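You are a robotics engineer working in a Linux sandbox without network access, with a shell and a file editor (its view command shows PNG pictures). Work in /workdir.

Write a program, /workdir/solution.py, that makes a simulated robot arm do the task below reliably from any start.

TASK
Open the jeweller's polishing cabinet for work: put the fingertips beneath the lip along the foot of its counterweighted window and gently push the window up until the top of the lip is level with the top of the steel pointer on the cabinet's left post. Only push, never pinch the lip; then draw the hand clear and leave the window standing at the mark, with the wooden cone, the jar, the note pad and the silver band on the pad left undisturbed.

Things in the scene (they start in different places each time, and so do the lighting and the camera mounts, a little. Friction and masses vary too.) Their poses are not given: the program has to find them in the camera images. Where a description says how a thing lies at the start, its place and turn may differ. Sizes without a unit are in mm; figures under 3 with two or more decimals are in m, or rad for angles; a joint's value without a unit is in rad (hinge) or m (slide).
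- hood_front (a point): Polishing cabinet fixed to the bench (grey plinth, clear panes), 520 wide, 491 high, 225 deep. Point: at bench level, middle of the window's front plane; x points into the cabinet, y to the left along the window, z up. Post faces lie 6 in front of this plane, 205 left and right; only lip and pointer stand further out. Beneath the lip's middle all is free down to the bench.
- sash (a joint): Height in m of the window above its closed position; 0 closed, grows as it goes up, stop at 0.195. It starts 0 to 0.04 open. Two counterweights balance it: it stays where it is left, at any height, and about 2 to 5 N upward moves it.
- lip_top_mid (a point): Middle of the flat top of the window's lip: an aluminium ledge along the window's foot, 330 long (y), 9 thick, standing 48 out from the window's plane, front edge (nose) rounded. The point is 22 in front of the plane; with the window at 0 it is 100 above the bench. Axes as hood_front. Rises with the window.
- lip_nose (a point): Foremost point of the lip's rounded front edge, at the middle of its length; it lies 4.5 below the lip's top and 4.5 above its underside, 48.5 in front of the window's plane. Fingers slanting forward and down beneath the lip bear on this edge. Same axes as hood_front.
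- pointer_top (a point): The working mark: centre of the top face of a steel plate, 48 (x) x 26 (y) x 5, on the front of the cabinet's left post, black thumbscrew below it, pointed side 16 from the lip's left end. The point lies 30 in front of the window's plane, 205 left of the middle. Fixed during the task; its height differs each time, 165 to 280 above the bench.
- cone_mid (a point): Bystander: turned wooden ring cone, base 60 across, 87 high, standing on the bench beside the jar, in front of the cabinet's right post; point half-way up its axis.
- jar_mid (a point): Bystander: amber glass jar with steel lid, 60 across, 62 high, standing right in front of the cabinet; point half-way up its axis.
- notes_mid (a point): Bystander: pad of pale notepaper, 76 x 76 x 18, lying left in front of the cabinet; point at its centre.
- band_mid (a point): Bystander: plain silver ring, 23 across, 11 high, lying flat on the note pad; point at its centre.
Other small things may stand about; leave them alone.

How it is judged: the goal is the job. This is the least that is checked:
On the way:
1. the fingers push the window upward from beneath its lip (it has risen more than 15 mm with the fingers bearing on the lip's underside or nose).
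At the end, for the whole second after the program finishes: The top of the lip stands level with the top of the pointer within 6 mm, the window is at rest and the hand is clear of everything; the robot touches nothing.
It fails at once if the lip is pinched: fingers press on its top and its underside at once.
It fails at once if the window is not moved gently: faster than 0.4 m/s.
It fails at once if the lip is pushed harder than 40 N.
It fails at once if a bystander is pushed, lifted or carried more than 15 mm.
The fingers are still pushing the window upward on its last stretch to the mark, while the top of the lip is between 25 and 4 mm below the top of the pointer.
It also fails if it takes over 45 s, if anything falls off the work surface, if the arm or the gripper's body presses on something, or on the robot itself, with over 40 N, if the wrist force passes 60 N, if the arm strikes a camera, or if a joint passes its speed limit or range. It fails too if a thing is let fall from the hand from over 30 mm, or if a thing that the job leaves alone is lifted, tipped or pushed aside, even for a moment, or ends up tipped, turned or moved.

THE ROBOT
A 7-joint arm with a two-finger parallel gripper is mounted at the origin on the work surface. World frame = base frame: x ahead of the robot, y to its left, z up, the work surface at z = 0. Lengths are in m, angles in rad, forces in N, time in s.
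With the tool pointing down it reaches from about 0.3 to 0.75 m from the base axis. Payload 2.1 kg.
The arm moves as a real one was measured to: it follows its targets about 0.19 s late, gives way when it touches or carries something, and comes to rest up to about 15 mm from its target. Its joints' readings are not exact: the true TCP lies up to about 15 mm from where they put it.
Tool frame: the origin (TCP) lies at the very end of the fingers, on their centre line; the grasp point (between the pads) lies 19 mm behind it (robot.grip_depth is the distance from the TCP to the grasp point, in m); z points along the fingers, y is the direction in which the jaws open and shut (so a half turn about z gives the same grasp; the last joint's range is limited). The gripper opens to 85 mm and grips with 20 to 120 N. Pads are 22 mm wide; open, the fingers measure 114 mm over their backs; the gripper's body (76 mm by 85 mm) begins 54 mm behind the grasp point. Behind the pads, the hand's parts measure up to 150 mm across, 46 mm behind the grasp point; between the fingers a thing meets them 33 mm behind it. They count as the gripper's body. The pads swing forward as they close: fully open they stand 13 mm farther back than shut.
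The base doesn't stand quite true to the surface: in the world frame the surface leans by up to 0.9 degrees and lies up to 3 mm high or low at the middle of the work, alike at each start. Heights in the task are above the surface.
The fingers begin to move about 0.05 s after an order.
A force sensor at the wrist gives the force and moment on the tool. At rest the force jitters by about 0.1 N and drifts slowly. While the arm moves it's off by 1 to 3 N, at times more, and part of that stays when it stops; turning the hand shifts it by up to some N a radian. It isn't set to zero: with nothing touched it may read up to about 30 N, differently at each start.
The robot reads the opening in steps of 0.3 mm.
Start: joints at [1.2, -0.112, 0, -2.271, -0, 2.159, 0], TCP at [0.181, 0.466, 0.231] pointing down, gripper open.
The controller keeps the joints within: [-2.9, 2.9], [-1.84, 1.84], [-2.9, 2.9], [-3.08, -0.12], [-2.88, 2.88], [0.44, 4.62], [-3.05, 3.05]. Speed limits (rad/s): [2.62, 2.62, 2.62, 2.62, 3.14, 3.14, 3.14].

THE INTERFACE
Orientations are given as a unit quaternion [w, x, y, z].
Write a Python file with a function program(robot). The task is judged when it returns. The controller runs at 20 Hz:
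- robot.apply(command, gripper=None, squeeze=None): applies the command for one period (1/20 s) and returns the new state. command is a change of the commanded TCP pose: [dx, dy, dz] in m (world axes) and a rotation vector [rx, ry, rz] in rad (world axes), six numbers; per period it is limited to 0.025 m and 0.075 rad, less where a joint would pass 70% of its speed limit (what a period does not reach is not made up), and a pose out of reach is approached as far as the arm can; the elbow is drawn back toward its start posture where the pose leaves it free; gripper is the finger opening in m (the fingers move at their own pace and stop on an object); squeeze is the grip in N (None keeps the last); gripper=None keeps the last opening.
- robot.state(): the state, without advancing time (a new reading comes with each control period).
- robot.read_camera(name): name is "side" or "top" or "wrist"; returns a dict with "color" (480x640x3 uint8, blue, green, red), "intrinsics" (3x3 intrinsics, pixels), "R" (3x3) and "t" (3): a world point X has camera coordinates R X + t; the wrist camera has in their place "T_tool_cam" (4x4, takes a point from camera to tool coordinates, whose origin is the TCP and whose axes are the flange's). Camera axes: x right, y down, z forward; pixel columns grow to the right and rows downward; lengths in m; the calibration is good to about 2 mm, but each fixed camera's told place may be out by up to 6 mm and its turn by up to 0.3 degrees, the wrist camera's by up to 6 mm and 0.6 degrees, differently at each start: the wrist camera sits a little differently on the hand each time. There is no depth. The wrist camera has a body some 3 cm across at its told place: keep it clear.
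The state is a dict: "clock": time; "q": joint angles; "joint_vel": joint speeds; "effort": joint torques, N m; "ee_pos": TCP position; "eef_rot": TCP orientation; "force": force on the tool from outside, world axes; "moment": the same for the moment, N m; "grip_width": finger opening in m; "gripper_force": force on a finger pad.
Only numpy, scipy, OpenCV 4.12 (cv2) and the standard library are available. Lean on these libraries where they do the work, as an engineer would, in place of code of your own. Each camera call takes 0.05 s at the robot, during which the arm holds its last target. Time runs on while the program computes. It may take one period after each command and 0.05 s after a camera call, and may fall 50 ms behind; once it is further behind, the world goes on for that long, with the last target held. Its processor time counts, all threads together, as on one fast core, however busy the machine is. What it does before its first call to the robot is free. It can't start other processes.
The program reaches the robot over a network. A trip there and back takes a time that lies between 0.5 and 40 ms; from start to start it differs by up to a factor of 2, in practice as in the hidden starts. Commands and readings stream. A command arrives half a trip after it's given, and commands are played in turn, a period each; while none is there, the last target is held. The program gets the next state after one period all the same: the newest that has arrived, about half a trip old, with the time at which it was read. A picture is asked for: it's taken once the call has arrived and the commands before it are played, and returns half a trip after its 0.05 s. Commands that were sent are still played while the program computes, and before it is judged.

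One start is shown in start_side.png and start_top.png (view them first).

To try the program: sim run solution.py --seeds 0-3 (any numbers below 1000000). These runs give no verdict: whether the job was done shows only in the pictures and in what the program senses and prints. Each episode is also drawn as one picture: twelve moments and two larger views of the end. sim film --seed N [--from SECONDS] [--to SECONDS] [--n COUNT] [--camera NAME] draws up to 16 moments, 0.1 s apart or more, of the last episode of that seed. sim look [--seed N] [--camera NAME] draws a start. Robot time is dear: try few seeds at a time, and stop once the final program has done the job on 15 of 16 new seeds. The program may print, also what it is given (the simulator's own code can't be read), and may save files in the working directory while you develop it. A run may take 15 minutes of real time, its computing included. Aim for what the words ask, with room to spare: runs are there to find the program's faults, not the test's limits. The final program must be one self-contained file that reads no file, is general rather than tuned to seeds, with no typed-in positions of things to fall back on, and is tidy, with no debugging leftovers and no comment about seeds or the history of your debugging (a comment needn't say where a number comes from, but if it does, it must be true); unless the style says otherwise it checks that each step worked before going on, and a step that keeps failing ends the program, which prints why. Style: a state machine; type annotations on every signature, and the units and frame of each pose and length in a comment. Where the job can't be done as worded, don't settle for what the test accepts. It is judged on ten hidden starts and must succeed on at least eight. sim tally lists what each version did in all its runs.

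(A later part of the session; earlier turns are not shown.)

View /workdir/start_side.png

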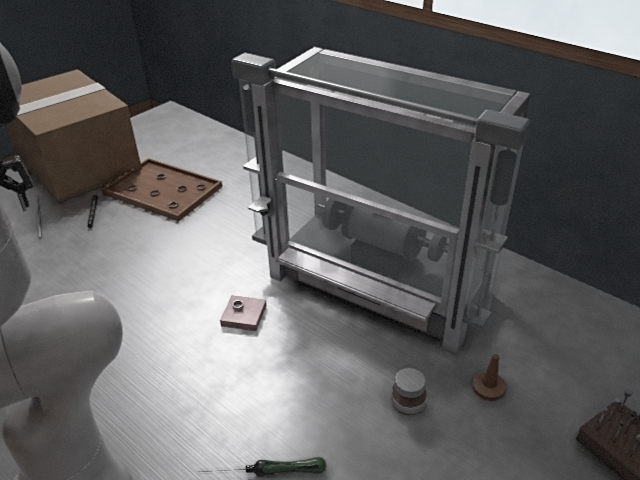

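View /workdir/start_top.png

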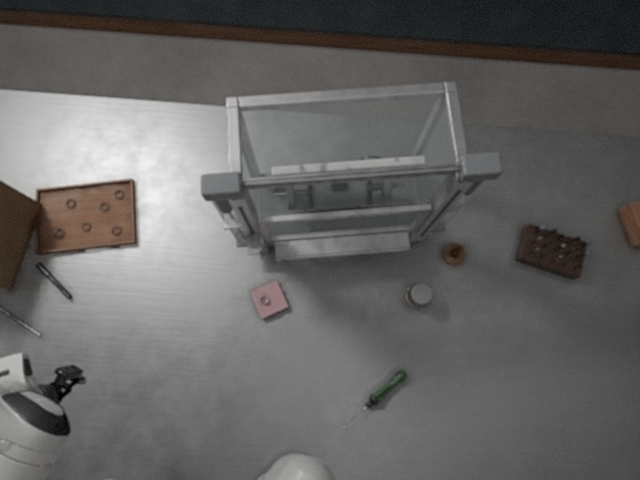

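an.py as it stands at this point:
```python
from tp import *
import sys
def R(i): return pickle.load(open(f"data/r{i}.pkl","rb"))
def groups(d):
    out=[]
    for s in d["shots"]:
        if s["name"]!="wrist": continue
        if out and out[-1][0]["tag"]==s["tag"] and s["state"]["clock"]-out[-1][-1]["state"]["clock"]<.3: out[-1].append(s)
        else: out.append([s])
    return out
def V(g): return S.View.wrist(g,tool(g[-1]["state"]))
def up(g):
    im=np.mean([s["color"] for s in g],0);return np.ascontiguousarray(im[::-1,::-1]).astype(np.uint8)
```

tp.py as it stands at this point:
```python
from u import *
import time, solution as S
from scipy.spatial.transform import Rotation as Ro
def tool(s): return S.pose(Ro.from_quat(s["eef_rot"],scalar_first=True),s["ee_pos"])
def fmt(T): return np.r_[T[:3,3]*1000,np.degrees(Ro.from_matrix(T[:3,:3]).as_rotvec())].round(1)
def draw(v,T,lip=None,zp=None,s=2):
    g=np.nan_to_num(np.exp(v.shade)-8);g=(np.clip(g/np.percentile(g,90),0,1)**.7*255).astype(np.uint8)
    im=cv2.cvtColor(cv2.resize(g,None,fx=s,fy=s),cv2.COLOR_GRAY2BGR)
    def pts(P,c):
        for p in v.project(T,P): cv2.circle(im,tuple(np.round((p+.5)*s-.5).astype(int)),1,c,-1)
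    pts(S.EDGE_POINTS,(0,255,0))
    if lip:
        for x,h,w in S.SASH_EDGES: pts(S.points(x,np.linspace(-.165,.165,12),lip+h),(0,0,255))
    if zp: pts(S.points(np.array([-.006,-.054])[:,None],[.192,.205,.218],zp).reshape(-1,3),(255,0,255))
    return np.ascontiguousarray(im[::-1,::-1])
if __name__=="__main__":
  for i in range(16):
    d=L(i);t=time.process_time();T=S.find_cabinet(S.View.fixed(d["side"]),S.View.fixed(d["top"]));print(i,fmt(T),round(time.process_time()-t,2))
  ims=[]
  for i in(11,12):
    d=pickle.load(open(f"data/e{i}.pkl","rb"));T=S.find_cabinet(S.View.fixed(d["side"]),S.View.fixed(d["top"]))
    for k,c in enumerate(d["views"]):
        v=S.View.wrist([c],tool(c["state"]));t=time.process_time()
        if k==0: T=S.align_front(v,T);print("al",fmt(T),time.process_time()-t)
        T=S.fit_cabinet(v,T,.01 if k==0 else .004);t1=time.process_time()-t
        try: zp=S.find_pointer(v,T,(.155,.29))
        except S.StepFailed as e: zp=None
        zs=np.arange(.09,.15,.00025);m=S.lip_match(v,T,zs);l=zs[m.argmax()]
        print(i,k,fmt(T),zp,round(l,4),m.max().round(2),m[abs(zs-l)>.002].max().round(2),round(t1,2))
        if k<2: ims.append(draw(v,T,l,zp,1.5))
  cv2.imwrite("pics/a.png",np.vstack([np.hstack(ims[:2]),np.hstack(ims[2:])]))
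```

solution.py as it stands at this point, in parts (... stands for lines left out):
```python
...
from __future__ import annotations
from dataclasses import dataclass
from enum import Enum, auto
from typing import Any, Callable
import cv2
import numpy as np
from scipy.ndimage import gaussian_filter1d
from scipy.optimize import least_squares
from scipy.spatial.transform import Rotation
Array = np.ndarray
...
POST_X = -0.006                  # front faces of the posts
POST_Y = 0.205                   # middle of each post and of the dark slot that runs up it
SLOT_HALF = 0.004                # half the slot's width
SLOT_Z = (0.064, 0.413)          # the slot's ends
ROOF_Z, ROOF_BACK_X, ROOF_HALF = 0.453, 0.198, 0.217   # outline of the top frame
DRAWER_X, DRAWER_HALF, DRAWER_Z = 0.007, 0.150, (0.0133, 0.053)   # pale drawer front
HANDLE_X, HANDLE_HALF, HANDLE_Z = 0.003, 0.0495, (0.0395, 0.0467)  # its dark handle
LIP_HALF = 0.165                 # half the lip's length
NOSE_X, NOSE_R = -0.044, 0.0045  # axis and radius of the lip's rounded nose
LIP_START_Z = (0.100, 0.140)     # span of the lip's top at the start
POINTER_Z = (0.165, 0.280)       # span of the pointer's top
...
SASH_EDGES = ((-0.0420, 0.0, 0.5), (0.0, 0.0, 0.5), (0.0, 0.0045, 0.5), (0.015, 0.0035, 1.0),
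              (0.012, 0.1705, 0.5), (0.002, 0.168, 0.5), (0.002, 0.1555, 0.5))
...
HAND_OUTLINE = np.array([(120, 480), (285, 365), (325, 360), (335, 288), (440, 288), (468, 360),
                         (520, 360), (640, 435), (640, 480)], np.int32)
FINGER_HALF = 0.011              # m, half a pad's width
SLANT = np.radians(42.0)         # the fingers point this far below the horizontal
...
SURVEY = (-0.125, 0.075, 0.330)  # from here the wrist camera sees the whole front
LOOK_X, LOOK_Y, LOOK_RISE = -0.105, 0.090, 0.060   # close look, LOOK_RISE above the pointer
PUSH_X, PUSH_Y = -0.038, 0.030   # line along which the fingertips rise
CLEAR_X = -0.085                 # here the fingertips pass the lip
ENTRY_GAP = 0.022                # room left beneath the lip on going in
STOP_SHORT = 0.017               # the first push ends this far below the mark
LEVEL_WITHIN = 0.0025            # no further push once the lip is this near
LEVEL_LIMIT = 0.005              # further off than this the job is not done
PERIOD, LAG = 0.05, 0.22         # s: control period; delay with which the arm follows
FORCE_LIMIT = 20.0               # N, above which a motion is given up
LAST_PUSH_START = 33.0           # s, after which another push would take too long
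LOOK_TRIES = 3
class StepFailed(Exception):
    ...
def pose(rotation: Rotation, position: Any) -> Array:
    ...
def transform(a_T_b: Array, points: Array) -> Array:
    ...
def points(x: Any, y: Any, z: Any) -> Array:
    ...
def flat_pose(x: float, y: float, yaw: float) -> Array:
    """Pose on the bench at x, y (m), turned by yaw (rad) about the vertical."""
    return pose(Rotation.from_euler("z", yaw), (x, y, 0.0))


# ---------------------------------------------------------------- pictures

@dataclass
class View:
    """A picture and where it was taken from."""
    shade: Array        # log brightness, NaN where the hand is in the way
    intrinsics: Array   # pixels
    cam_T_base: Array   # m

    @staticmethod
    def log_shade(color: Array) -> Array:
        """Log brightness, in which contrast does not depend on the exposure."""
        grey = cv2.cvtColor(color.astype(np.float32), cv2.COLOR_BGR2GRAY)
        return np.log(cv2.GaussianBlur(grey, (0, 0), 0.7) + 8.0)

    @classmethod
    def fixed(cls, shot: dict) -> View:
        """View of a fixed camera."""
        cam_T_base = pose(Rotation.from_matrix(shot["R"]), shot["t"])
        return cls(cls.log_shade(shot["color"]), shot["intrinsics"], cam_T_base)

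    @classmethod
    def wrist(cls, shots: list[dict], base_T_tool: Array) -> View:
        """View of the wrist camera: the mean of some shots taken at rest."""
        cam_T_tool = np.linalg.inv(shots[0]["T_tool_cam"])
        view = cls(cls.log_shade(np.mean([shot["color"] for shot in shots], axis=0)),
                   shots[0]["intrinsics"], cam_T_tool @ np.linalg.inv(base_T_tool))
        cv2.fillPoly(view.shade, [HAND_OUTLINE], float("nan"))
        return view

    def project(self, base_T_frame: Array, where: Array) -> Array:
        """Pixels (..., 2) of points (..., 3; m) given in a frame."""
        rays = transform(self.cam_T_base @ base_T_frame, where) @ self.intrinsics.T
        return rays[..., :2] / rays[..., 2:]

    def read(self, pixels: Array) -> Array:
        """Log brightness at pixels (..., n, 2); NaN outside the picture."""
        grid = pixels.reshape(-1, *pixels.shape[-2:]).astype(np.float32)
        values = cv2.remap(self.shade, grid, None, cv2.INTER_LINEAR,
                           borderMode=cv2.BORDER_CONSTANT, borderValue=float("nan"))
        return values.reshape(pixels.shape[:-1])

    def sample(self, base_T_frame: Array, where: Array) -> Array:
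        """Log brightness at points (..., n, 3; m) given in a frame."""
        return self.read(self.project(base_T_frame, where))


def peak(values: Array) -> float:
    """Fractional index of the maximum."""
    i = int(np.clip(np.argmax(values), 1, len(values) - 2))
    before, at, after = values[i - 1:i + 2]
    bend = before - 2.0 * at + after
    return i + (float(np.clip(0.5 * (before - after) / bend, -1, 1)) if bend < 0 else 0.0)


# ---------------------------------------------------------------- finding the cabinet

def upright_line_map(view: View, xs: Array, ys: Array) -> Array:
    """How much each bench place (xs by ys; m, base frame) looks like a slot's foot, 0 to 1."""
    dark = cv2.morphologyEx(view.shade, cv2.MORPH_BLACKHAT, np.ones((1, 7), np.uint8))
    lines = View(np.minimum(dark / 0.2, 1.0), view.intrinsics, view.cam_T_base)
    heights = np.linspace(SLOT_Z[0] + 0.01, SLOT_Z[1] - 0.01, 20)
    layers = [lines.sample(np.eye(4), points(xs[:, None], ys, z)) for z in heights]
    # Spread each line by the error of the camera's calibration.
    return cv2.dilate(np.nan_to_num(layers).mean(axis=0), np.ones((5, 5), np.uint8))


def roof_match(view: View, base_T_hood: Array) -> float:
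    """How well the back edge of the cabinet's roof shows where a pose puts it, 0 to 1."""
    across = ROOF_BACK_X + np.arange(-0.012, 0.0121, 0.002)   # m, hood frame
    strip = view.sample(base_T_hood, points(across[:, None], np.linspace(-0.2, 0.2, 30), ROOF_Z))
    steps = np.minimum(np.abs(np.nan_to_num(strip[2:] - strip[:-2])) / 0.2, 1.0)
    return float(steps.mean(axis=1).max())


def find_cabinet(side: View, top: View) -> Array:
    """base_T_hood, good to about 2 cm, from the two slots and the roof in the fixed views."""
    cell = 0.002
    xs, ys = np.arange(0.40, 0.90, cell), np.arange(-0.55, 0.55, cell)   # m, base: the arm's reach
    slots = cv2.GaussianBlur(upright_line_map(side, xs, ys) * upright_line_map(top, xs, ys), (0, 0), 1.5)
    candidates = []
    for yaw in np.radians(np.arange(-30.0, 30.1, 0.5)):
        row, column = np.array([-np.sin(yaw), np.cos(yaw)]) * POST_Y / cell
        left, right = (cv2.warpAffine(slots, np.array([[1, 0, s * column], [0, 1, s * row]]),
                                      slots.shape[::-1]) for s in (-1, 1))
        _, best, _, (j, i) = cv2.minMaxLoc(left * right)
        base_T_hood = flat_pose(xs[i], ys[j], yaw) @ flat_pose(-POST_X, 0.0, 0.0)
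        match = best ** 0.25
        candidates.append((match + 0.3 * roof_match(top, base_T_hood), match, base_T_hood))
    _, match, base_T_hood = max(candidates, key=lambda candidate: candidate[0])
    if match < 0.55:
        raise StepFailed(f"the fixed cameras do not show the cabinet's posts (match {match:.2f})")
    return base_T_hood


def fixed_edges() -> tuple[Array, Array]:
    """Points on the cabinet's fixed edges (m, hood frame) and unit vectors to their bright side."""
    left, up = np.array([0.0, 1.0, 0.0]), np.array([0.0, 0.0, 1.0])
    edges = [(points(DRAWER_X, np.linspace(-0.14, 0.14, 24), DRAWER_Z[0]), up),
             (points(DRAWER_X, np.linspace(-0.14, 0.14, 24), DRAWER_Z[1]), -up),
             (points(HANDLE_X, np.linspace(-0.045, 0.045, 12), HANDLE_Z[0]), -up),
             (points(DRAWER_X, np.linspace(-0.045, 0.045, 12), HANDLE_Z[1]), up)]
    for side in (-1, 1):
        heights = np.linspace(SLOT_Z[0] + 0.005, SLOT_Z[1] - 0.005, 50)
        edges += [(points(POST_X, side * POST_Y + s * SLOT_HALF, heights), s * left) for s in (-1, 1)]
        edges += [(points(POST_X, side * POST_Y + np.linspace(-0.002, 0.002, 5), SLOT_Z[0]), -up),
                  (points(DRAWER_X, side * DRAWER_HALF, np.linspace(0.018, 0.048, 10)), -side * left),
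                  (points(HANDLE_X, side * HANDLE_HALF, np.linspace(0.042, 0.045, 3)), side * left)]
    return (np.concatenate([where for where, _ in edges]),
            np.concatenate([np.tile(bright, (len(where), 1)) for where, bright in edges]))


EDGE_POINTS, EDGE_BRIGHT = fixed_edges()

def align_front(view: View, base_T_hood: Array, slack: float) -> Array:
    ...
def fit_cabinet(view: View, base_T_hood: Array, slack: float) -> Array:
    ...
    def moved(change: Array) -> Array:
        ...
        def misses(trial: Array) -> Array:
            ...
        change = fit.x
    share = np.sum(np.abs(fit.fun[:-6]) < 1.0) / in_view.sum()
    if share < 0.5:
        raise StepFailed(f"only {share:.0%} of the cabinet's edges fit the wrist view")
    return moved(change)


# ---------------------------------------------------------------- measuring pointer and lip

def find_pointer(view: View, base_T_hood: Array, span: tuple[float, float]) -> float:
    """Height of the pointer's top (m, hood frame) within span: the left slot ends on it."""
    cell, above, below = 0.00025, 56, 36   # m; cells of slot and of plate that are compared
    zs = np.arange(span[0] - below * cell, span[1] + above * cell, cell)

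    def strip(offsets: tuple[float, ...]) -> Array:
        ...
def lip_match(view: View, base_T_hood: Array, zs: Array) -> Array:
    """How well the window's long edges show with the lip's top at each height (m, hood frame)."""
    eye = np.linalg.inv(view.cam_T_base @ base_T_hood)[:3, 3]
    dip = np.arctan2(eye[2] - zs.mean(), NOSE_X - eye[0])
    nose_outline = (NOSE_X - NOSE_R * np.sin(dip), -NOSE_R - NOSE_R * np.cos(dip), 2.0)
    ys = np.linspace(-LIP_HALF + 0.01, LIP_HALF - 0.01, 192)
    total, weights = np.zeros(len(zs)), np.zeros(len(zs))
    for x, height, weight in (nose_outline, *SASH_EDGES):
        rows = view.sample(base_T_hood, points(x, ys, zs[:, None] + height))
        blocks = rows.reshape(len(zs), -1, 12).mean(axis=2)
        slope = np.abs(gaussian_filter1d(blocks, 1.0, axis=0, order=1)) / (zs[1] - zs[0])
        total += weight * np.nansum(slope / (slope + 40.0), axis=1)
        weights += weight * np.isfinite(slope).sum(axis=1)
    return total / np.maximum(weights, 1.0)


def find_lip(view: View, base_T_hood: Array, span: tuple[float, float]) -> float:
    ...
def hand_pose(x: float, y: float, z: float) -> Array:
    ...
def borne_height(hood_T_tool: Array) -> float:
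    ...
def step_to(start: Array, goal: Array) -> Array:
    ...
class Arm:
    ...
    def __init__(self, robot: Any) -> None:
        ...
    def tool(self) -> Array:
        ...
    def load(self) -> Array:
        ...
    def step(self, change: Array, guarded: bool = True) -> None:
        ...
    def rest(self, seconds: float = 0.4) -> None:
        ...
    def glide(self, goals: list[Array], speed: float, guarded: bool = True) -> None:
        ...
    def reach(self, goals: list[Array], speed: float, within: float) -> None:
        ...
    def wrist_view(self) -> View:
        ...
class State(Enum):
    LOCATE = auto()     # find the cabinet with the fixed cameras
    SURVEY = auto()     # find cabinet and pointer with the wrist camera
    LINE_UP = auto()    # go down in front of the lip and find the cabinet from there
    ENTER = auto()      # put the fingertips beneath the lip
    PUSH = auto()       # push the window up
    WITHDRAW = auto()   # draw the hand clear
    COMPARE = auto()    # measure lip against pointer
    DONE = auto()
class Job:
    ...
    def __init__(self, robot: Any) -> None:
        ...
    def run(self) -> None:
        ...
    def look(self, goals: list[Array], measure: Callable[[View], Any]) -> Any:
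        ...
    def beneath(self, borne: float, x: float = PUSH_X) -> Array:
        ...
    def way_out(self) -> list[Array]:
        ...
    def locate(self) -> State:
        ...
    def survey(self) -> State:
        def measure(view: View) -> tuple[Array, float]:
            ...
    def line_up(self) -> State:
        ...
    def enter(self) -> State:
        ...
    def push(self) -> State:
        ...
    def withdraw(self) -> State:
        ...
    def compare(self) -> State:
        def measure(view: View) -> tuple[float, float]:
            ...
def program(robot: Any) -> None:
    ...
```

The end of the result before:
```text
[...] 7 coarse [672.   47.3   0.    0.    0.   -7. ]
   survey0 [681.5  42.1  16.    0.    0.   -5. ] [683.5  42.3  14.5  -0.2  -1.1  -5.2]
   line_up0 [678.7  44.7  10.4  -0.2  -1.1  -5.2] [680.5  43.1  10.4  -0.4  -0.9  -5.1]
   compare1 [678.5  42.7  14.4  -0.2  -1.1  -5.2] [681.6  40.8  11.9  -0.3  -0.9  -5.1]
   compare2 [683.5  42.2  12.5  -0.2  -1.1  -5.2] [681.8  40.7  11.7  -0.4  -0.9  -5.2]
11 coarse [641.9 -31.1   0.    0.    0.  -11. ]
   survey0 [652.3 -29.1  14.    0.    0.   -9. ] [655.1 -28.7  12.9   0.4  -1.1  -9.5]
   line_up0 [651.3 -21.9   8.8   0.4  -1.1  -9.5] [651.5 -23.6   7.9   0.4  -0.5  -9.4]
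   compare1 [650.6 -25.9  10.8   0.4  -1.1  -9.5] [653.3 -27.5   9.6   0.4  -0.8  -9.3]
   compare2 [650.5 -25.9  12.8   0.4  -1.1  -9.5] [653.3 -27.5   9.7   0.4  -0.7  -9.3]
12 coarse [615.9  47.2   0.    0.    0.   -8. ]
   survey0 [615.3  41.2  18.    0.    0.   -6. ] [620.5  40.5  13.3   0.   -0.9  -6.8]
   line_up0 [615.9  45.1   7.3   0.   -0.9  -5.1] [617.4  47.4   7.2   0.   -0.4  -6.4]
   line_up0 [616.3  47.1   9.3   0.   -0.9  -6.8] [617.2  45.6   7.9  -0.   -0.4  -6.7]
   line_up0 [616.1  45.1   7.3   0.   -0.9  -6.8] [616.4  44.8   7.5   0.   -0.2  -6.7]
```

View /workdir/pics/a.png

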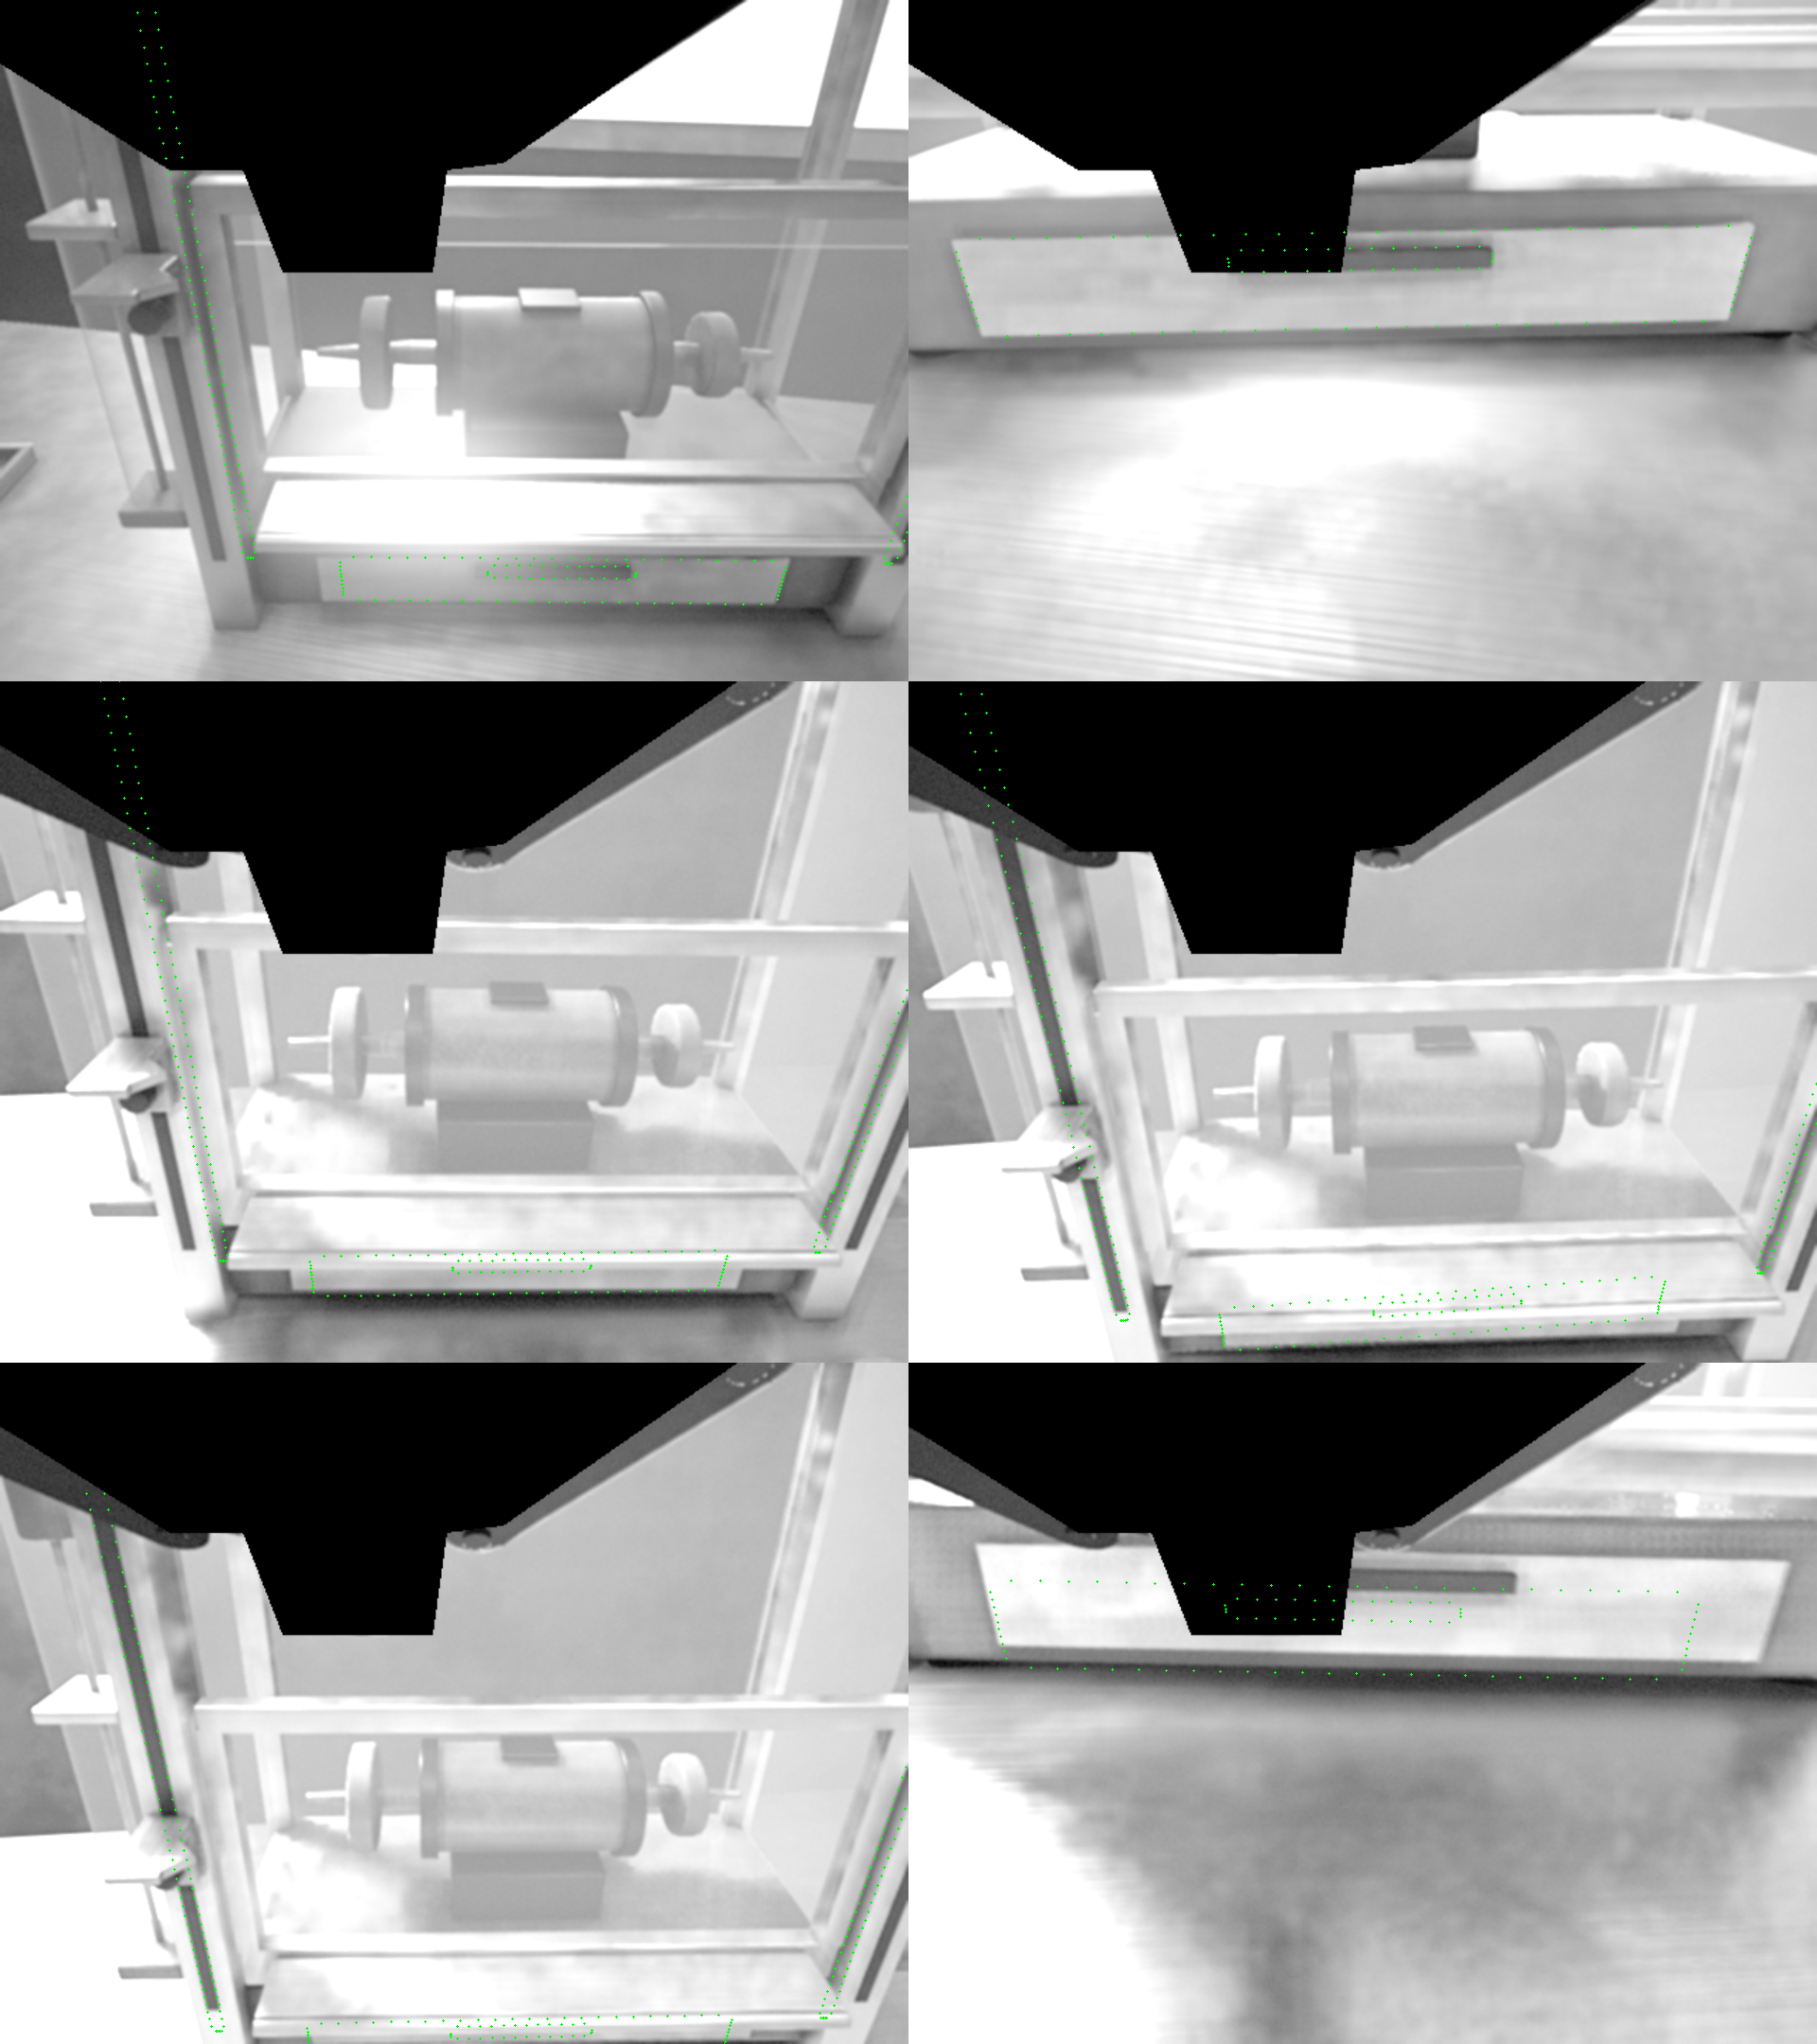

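```bash
cd /workdir; python3 - <<'E'
s=open("solution.py").read()
a=s.index("def fixed_edges");b=s.index("# ---------------------------------------------------------------- measuring")
s=s[:a]+'''@dataclass
class Edges:
    """Points on the cabinet's fixed edges."""
    where: Array    # (n, 3) m, hood frame
    bright: Array   # (n, 3) unit vectors toward the edge's bright side, hood frame
    weight: Array   # (n,) short edges that only the true pose explains count for more

    @classmethod
    def seen_from(cls, eye: Array, lowest_lip: float) -> Edges:
        """Those that a lip at or above a height cannot hide from the eye (both m, hood frame)."""
        left, up = np.array([0.0, 1.0, 0.0]), np.array([0.0, 0.0, 1.0])
        along_drawer, along_handle = np.linspace(-0.14, 0.14, 24), np.linspace(-0.045, 0.045, 12)
        lines = [(points(DRAWER_X, along_drawer, DRAWER_Z[0]), up, 1),
                 (points(DRAWER_X, along_drawer, DRAWER_Z[1]), -up, 1),
                 (points(HANDLE_X, along_handle, HANDLE_Z[0]), -up, 1),
                 (points(DRAWER_X, along_handle, HANDLE_Z[1]), up, 1)]
        for side in (-1, 1):
            heights = np.linspace(SLOT_Z[0] + 0.005, SLOT_Z[1] - 0.005, 40)
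            lines += [(points(POST_X, side * POST_Y + s * SLOT_HALF, heights), s * left, 1) for s in (-1, 1)]
            lines += [(points(POST_X, side * POST_Y + np.linspace(-0.002, 0.002, 5), SLOT_Z[0]), -up, 3),
                      (points(DRAWER_X, side * DRAWER_HALF, np.linspace(0.017, 0.049, 13)), -side * left, 3),
                      (points(HANDLE_X, side * HANDLE_HALF, np.linspace(0.042, 0.045, 3)), side * left, 2)]
        where, bright, weight = (np.concatenate(column) for column in zip(*(
            (line, np.tile(toward, (len(line), 1)), np.full(len(line), count)) for line, toward, count in lines)))
        passing = eye[2] + (where[:, 2] - eye[2]) * (NOSE_X - eye[0]) / (where[:, 0] - eye[0])
        clear = (passing < lowest_lip - 3.0 * NOSE_R) | (np.abs(where[:, 1]) > LIP_HALF)
        return cls(where[clear], bright[clear], weight[clear])


def rough_poses(view: View, edges: Edges, base_T_hood: Array, slack: float) -> list[Array]:
    """The likeliest base_T_hood within slack (m) of a guess, from a grid search in a wrist view."""
    cell = 0.002
    reach = round(slack / cell)
    ys, zs = np.arange(-0.26, 0.26, cell), np.arange(-0.04, 0.46, cell)   # m, hood frame
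    candidates = []
    for depth in np.linspace(-slack, slack, 2 * round(slack / 0.004) + 1):
        ranked = []
        for yaw in np.linspace(-2.0 * slack, 2.0 * slack, 2 * round(slack / 0.016) + 1):
            # Rectify the picture onto the posts' plane, where y and z become plain shifts.
            trial = base_T_hood @ flat_pose(depth, 0.0, yaw)
            front = cv2.GaussianBlur(view.sample(trial, points(POST_X, ys, zs[:, None])), (3, 3), 0)
            eye = view.eye(trial)
            rays = edges.where - eye
            seen = eye + rays * (POST_X - eye[0]) / rays[:, :1]
            rows, columns = np.round((seen[:, [2, 1]] - (zs[0], ys[0])) / cell).astype(int).T
            score = np.zeros((2 * reach + 1, 2 * reach + 1))
            for axis, slope in zip((2, 1), np.gradient(front)):
                slope = np.pad(np.clip(np.nan_to_num(slope) / 0.1, -1, 1), reach)
                windows = np.lib.stride_tricks.sliding_window_view(slope, score.shape)[rows, columns]
                score += np.einsum("n,nij->ij", edges.weight * edges.bright[:, axis], windows)
            _, match, _, (j, i) = cv2.minMaxLoc(score)
            ranked.append((match, trial @ pose(Rotation.identity(), (0, (j - reach) * cell, (i - reach) * cell))))
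        candidates.append(max(ranked, key=lambda candidate: candidate[0]))
    candidates.sort(key=lambda candidate: -candidate[0])
    return [candidate for _, candidate in candidates[:len(candidates) // 2]]


def refine_pose(view: View, edges: Edges, base_T_hood: Array) -> tuple[float, Array]:
    """Least-squares fit to the edges in a wrist view: (share of the edges that fit, base_T_hood)."""
    base_T_cam = np.linalg.inv(view.cam_T_base)
    spread = np.array([0.006] * 3 + [0.012] * 3)   # m and rad, camera frame: trust in the guess

    def moved(change: Array) -> Array:
        return base_T_cam @ pose(Rotation.from_rotvec(change[3:]), change[:3]) @ view.cam_T_base @ base_T_hood

    change = np.zeros(6)
    for reach in (7.0, 4.0, 2.5):   # pixels searched on each side of an edge
        guess = moved(change)
        pixels = view.project(guess, edges.where)
        along = view.project(guess, edges.where + 0.001 * np.cross(edges.bright, (1, 0, 0))) - pixels
        along /= np.linalg.norm(along, axis=1, keepdims=True)
        normal = along[:, ::-1] * (1, -1)
        bright = view.project(guess, edges.where + 0.001 * edges.bright) - pixels
        normal *= np.sign(np.sum(normal * bright, axis=1, keepdims=True))
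        offsets = np.arange(-reach - 1, reach + 1.1, 0.5)
        lines = pixels[:, None] + offsets[:, None] * normal[:, None]
        profiles = np.exp(np.mean([view.read(lines + s * along[:, None]) for s in (-1, 0, 1)], axis=0))
        rises = profiles[:, 4:] - profiles[:, :-4]
        in_view = np.isfinite(rises).all(axis=1)
        found = in_view & (rises.max(axis=1) > 0.06 * profiles.mean(axis=1))
        if found.sum() < 25:
            return 0.0, base_T_hood
        shifts = np.array([0.5 * peak(rise) - reach for rise in rises[found]])
        targets = pixels[found] + shifts[:, None] * normal[found]

        def misses(trial: Array) -> Array:
            across = np.sum((view.project(moved(trial), edges.where[found]) - targets) * normal[found], axis=1)
            return np.concatenate([across, trial / spread])

        fit = least_squares(misses, change, loss="soft_l1", f_scale=reach / 8, x_scale=spread, max_nfev=12)
        change = fit.x
    fitting = np.abs(fit.fun[:-6]) < 1.0
    return float(edges.weight[found][fitting].sum() / edges.weight[in_view].sum()), moved(change)


def fit_cabinet(view: View, base_T_hood: Array, slack: float, lowest_lip: float) -> Array:
    """base_T_hood from a wrist view, given a guess good to slack (m) and the lip's least height (m)."""
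    edges = Edges.seen_from(view.eye(base_T_hood), lowest_lip)
    fits = [refine_pose(view, edges, rough) for rough in rough_poses(view, edges, base_T_hood, slack)]
    share, base_T_hood = max(fits, key=lambda fit: fit[0])
    if share < 0.65:
        raise StepFailed(f"only {share:.0%} of the cabinet's edges fit the wrist view")
    return base_T_hood


'''+s[b:]
s=s.replace('''    def read(self, pixels''','''    def eye(self, base_T_frame: Array) -> Array:
        """The camera's place (m) in a frame."""
        return np.linalg.inv(self.cam_T_base @ base_T_frame)[:3, 3]

    def read(self, pixels''').replace("eye = np.linalg.inv(view.cam_T_base @ base_T_hood)[:3, 3]","eye = view.eye(base_T_hood)")
open("solution.py","w").write(s)
t=open("tp.py").read().replace("S.EDGE_POINTS","S.Edges.seen_from(v.eye(T),1).where");open("tp.py","w").write(t)
E
cat > fits.py <<'E'
from an import *
out={}
for i in map(int,sys.argv[1:]):
    d=R(i);G=groups(d);T0=d["ev"][0][1]["base_T_hood"];print(i,"coarse",fmt(T0));Th=None;out[i]=[]
    for g in G:
        tag=g[0]["tag"]
        if tag[:4] in("ente","push"):continue
        v=V(g);T=T0 if tag=="survey0" else Th;sl=.035 if tag=="survey0" else .016;t=time.process_time()
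        e=S.Edges.seen_from(v.eye(T),.1 if tag in("survey0","line_up0") else .135)
        f=[S.refine_pose(v,e,r) for r in S.rough_poses(v,e,T,sl)];sh,F=max(f,key=lambda x:x[0])
        oth=max([s for s,P in f if np.linalg.norm(P[:3,3]-F[:3,3])>.006],default=0)
        if Th is None: Th=F
        try: zp=S.find_pointer(v,F,(.157,.288))
        except S.StepFailed: zp=np.nan
        print("  %-9s"%tag,fmt(F),"%.2f %.2f ptr %.1f t %.2f"%(sh,oth,zp*1000,time.process_time()-t));out[i].append((tag,v,F,zp))
pickle.dump(out,open("data/fits.pkl","wb"))
E
export OMP_NUM_THREADS=1 OPENBLAS_NUM_THREADS=1; python3 fits.py 0 1 2 3 4 5 6 7 11 12
```

```text
0 coarse [679.9  -1.2   0.    0.    0.  -11.5]
  survey0   [682.6  -6.5  15.4  -0.3  -1.1 -10.3] 0.96 0.67 ptr 228.1 t 0.42
  line_up0  [680.2  -3.2  12.4  -0.4  -0.8 -10.1] 0.97 0.00 ptr nan t 0.13
  compare1  [681.4  -7.6  14.3  -0.5  -0.6 -10.5] 0.85 0.00 ptr 227.9 t 0.15
  compare2  [680.8  -6.9  14.5  -0.5  -0.3 -10.4] 0.86 0.00 ptr 228.1 t 0.12
  truth     [681.6  -6.   16.3  -0.5  -0.2 -10.5] 0.73 0.00 ptr 233.9 t 0.11
1 coarse [647.9  51.1   0.    0.    0.   10.5]
  survey0   [653.3  40.4  14.8   0.3  -1.9  11.3] 0.94 0.78 ptr 259.8 t 0.37
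  line_up0  [650.   43.5  12.2  -0.2  -1.1  11.4] 0.97 0.00 ptr nan t 0.13
  truth     [631.7  29.1  23.5   0.2  -2.    9.4] 0.86 0.00 ptr 250.1 t 0.12
2 coarse [683.9 -87.    0.    0.    0.  -10. ]
  survey0   [687.6 -91.3  11.7   0.2  -0.8  -8.6] 0.90 0.66 ptr 178.7 t 0.46
  line_up0  [685.6 -86.1   7.5   0.4  -0.4  -8.2] 0.99 0.00 ptr nan t 0.12
  compare1  [685.2 -89.4   9.2   0.3  -0.2  -8.2] 0.90 0.00 ptr 184.3 t 0.12
  compare2  [684.8 -89.5   8.9   0.2  -0.   -8.3] 0.81 0.00 ptr 176.9 t 0.12
  truth     [685.6 -86.5  10.1  -0.   -0.3  -8.7] 0.88 0.00 ptr 186.6 t 0.12
3 coarse [ 678.  -113.9    0.     0.     0.     1. ]
  survey0   [ 681.8 -117.5   11.7   -0.1   -1.4    2.6] 0.93 0.62 ptr 217.5 t 0.35
  line_up0  [ 679.5 -110.7    8.6   -0.2   -0.8    2.7] 1.00 0.00 ptr nan t 0.11
  compare1  [ 678.4 -118.     9.5   -0.4   -0.7    2.5] 0.95 0.00 ptr 218.3 t 0.12
  compare2  [ 678.5 -118.3    9.3   -0.4   -0.8    2.5] 0.95 0.00 ptr 219.0 t 0.11
  truth     [ 680.8 -114.4   11.6   -0.5   -0.7    2.5] 0.89 0.00 ptr 218.8 t 0.13
4 coarse [657.9  20.9   0.    0.    0.  -10.5]
  survey0   [671.2  18.3   8.1  -0.3  -0.9  -8.7] 0.94 0.67 ptr 256.2 t 0.35
  line_up0  [669.4  20.7   4.8  -0.4  -0.5  -8.6] 0.98 0.00 ptr nan t 0.11
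  compare1  [670.   16.9   7.7  -0.6   0.1  -8.7] 0.81 0.00 ptr 250.2 t 0.13
  compare2  [670.1  16.    7.4  -0.6   0.1  -8.7] 0.79 0.00 ptr 248.3 t 0.13
  truth     [666.7  15.2  13.6  -0.4  -0.9  -8.6] 0.89 0.85 ptr 252.3 t 0.11
5 coarse [678.   21.4   0.    0.    0.   -5.5]
  survey0   [685.2  23.1   6.2   0.2  -0.9  -4.3] 0.95 0.69 ptr 205.8 t 0.34
  survey0   [685.   22.6   6.3   0.2  -0.7  -4.3] 0.92 0.68 ptr 205.5 t 0.35
  survey0   [684.9  22.1   6.6   0.1  -0.6  -4.4] 0.91 0.81 ptr 203.8 t 0.35
  line_up0  [682.2  29.2   1.8   0.2  -0.6  -3.9] 0.96 0.00 ptr nan t 0.11
  line_up0  [681.4  27.8   1.2   0.3  -0.2  -3.8] 1.00 0.00 ptr nan t 0.11
  compare1  [684.4  24.3   4.    0.2  -0.5  -4.1] 0.93 0.00 ptr 202.8 t 0.12
  compare1  [684.5  23.8   5.2   0.1  -0.5  -4.1] 0.85 0.00 ptr 200.2 t 0.12
  compare1  [684.7  23.1   5.4   0.1  -0.5  -4.1] 0.96 0.00 ptr 204.9 t 0.12
  truth     [684.   27.5   3.4   0.1  -0.3  -4.2] 0.84 0.00 ptr 192.3 t 0.12
6 coarse [682.  -56.3   0.    0.    0.   -3. ]
  survey0   [685.7 -57.5  14.   -0.   -1.3  -2.1] 0.95 0.58 ptr 236.3 t 0.34
  line_up0  [686.5 -53.   11.9  -0.3  -1.1  -1.9] 0.93 0.58 ptr nan t 0.11
  compare1  [685.5 -58.9  14.6  -0.5  -0.7  -2. ] 0.86 0.00 ptr 233.7 t 0.12
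  compare2  [685.5 -59.3  14.1  -0.5  -0.8  -2. ] 0.85 0.00 ptr 233.5 t 0.12
  truth     [688.5 -55.5  15.1  -0.3  -1.5  -1.7] 0.68 0.00 ptr 209.6 t 0.11
7 coarse [672.   47.3   0.    0.    0.   -7. ]
  survey0   [683.6  42.1  14.1  -0.1  -1.3  -5.1] 0.94 0.65 ptr 157.3 t 0.33
  line_up0  [680.4  43.   10.4  -0.3  -0.8  -5. ] 0.99 0.00 ptr nan t 0.11
  compare1  [681.6  40.8  11.8  -0.3  -0.9  -5.1] 0.95 0.00 ptr 160.5 t 0.11
  compare2  [681.8  40.7  11.7  -0.3  -0.9  -5.1] 0.93 0.00 ptr 157.2 t 0.11
  truth     [682.5  43.   14.5  -0.8  -0.3  -6.1] 0.77 0.00 ptr 165.9 t 0.11
11 coarse [641.9 -31.1   0.    0.    0.  -11. ]
  survey0   [655.1 -28.7  12.7   0.4  -1.1  -9.5] 0.93 0.71 ptr 171.8 t 0.34
  line_up0  [651.4 -23.8   7.9   0.4  -0.4  -9.2] 1.00 0.00 ptr nan t 0.12
  compare1  [653.2 -27.5   9.6   0.4  -0.7  -9.3] 0.95 0.00 ptr 172.2 t 0.11
  compare2  [653.3 -27.5   9.7   0.4  -0.7  -9.3] 0.96 0.00 ptr 172.5 t 0.11
  truth     [652.6 -24.3  10.7   0.1  -0.6  -9.5] 0.91 0.00 ptr 172.7 t 0.11
12 coarse [615.9  47.2   0.    0.    0.   -8. ]
  survey0   [620.6  40.5  12.9   0.1  -1.1  -6.7] 0.93 0.66 ptr 241.7 t 0.34
  line_up0  [617.4  47.4   7.2   0.   -0.3  -6.4] 1.00 0.00 ptr nan t 0.11
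  line_up0  [617.1  45.5   7.9   0.   -0.4  -6.7] 1.00 0.00 ptr nan t 0.11
  line_up0  [616.4  44.8   7.5   0.1  -0.1  -6.6] 1.00 0.00 ptr nan t 0.11
```

```bash
cd /workdir; python3 - <<'E'
from an import *
F=pickle.load(open("data/fits.pkl","rb"));rows=[]
for i in (0,1,2,4,5,6,7):
    t=[];z0=F[i][0][3]
    for tag,v,T,zp in F[i]:
        if tag=="line_up0":continue
        ys=np.arange(.25,.14,-.0004);zs=np.arange(z0+.03,z0-.07,-.0004)
        g=np.nan_to_num(np.exp(v.sample(T,S.points(-.006,ys,zs[:,None])))-8);im=cv2.cvtColor((np.clip(g/np.percentile(g,99),0,1)*255).astype(np.uint8),cv2.COLOR_GRAY2BGR)
        r=int((zs[0]-zp)/.0004);cv2.line(im,(60,r),(85,r),(0,0,255));cv2.putText(im,f"{i} {tag}",(2,12),0,.45,(0,255,255));t.append(im)
    t=t[:1]+t[-3:] if len(t)>3 else t+t
    rows.append(np.hstack(t))
rows.append(rows[0]*0)
cv2.imwrite("pics/a.png",np.hstack([np.vstack(rows[:4]),np.vstack(rows[4:])]))
E
```

View /workdir/pics/a.png

```text
Traceback (most recent call last):
  File "<stdin>", line 13, in <module>
ValueError: all the input array dimensions except for the concatenation axis must match exactly, but along dimension 0, the array at index 0 has size 1001 and the array at index 1 has size 1000
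```

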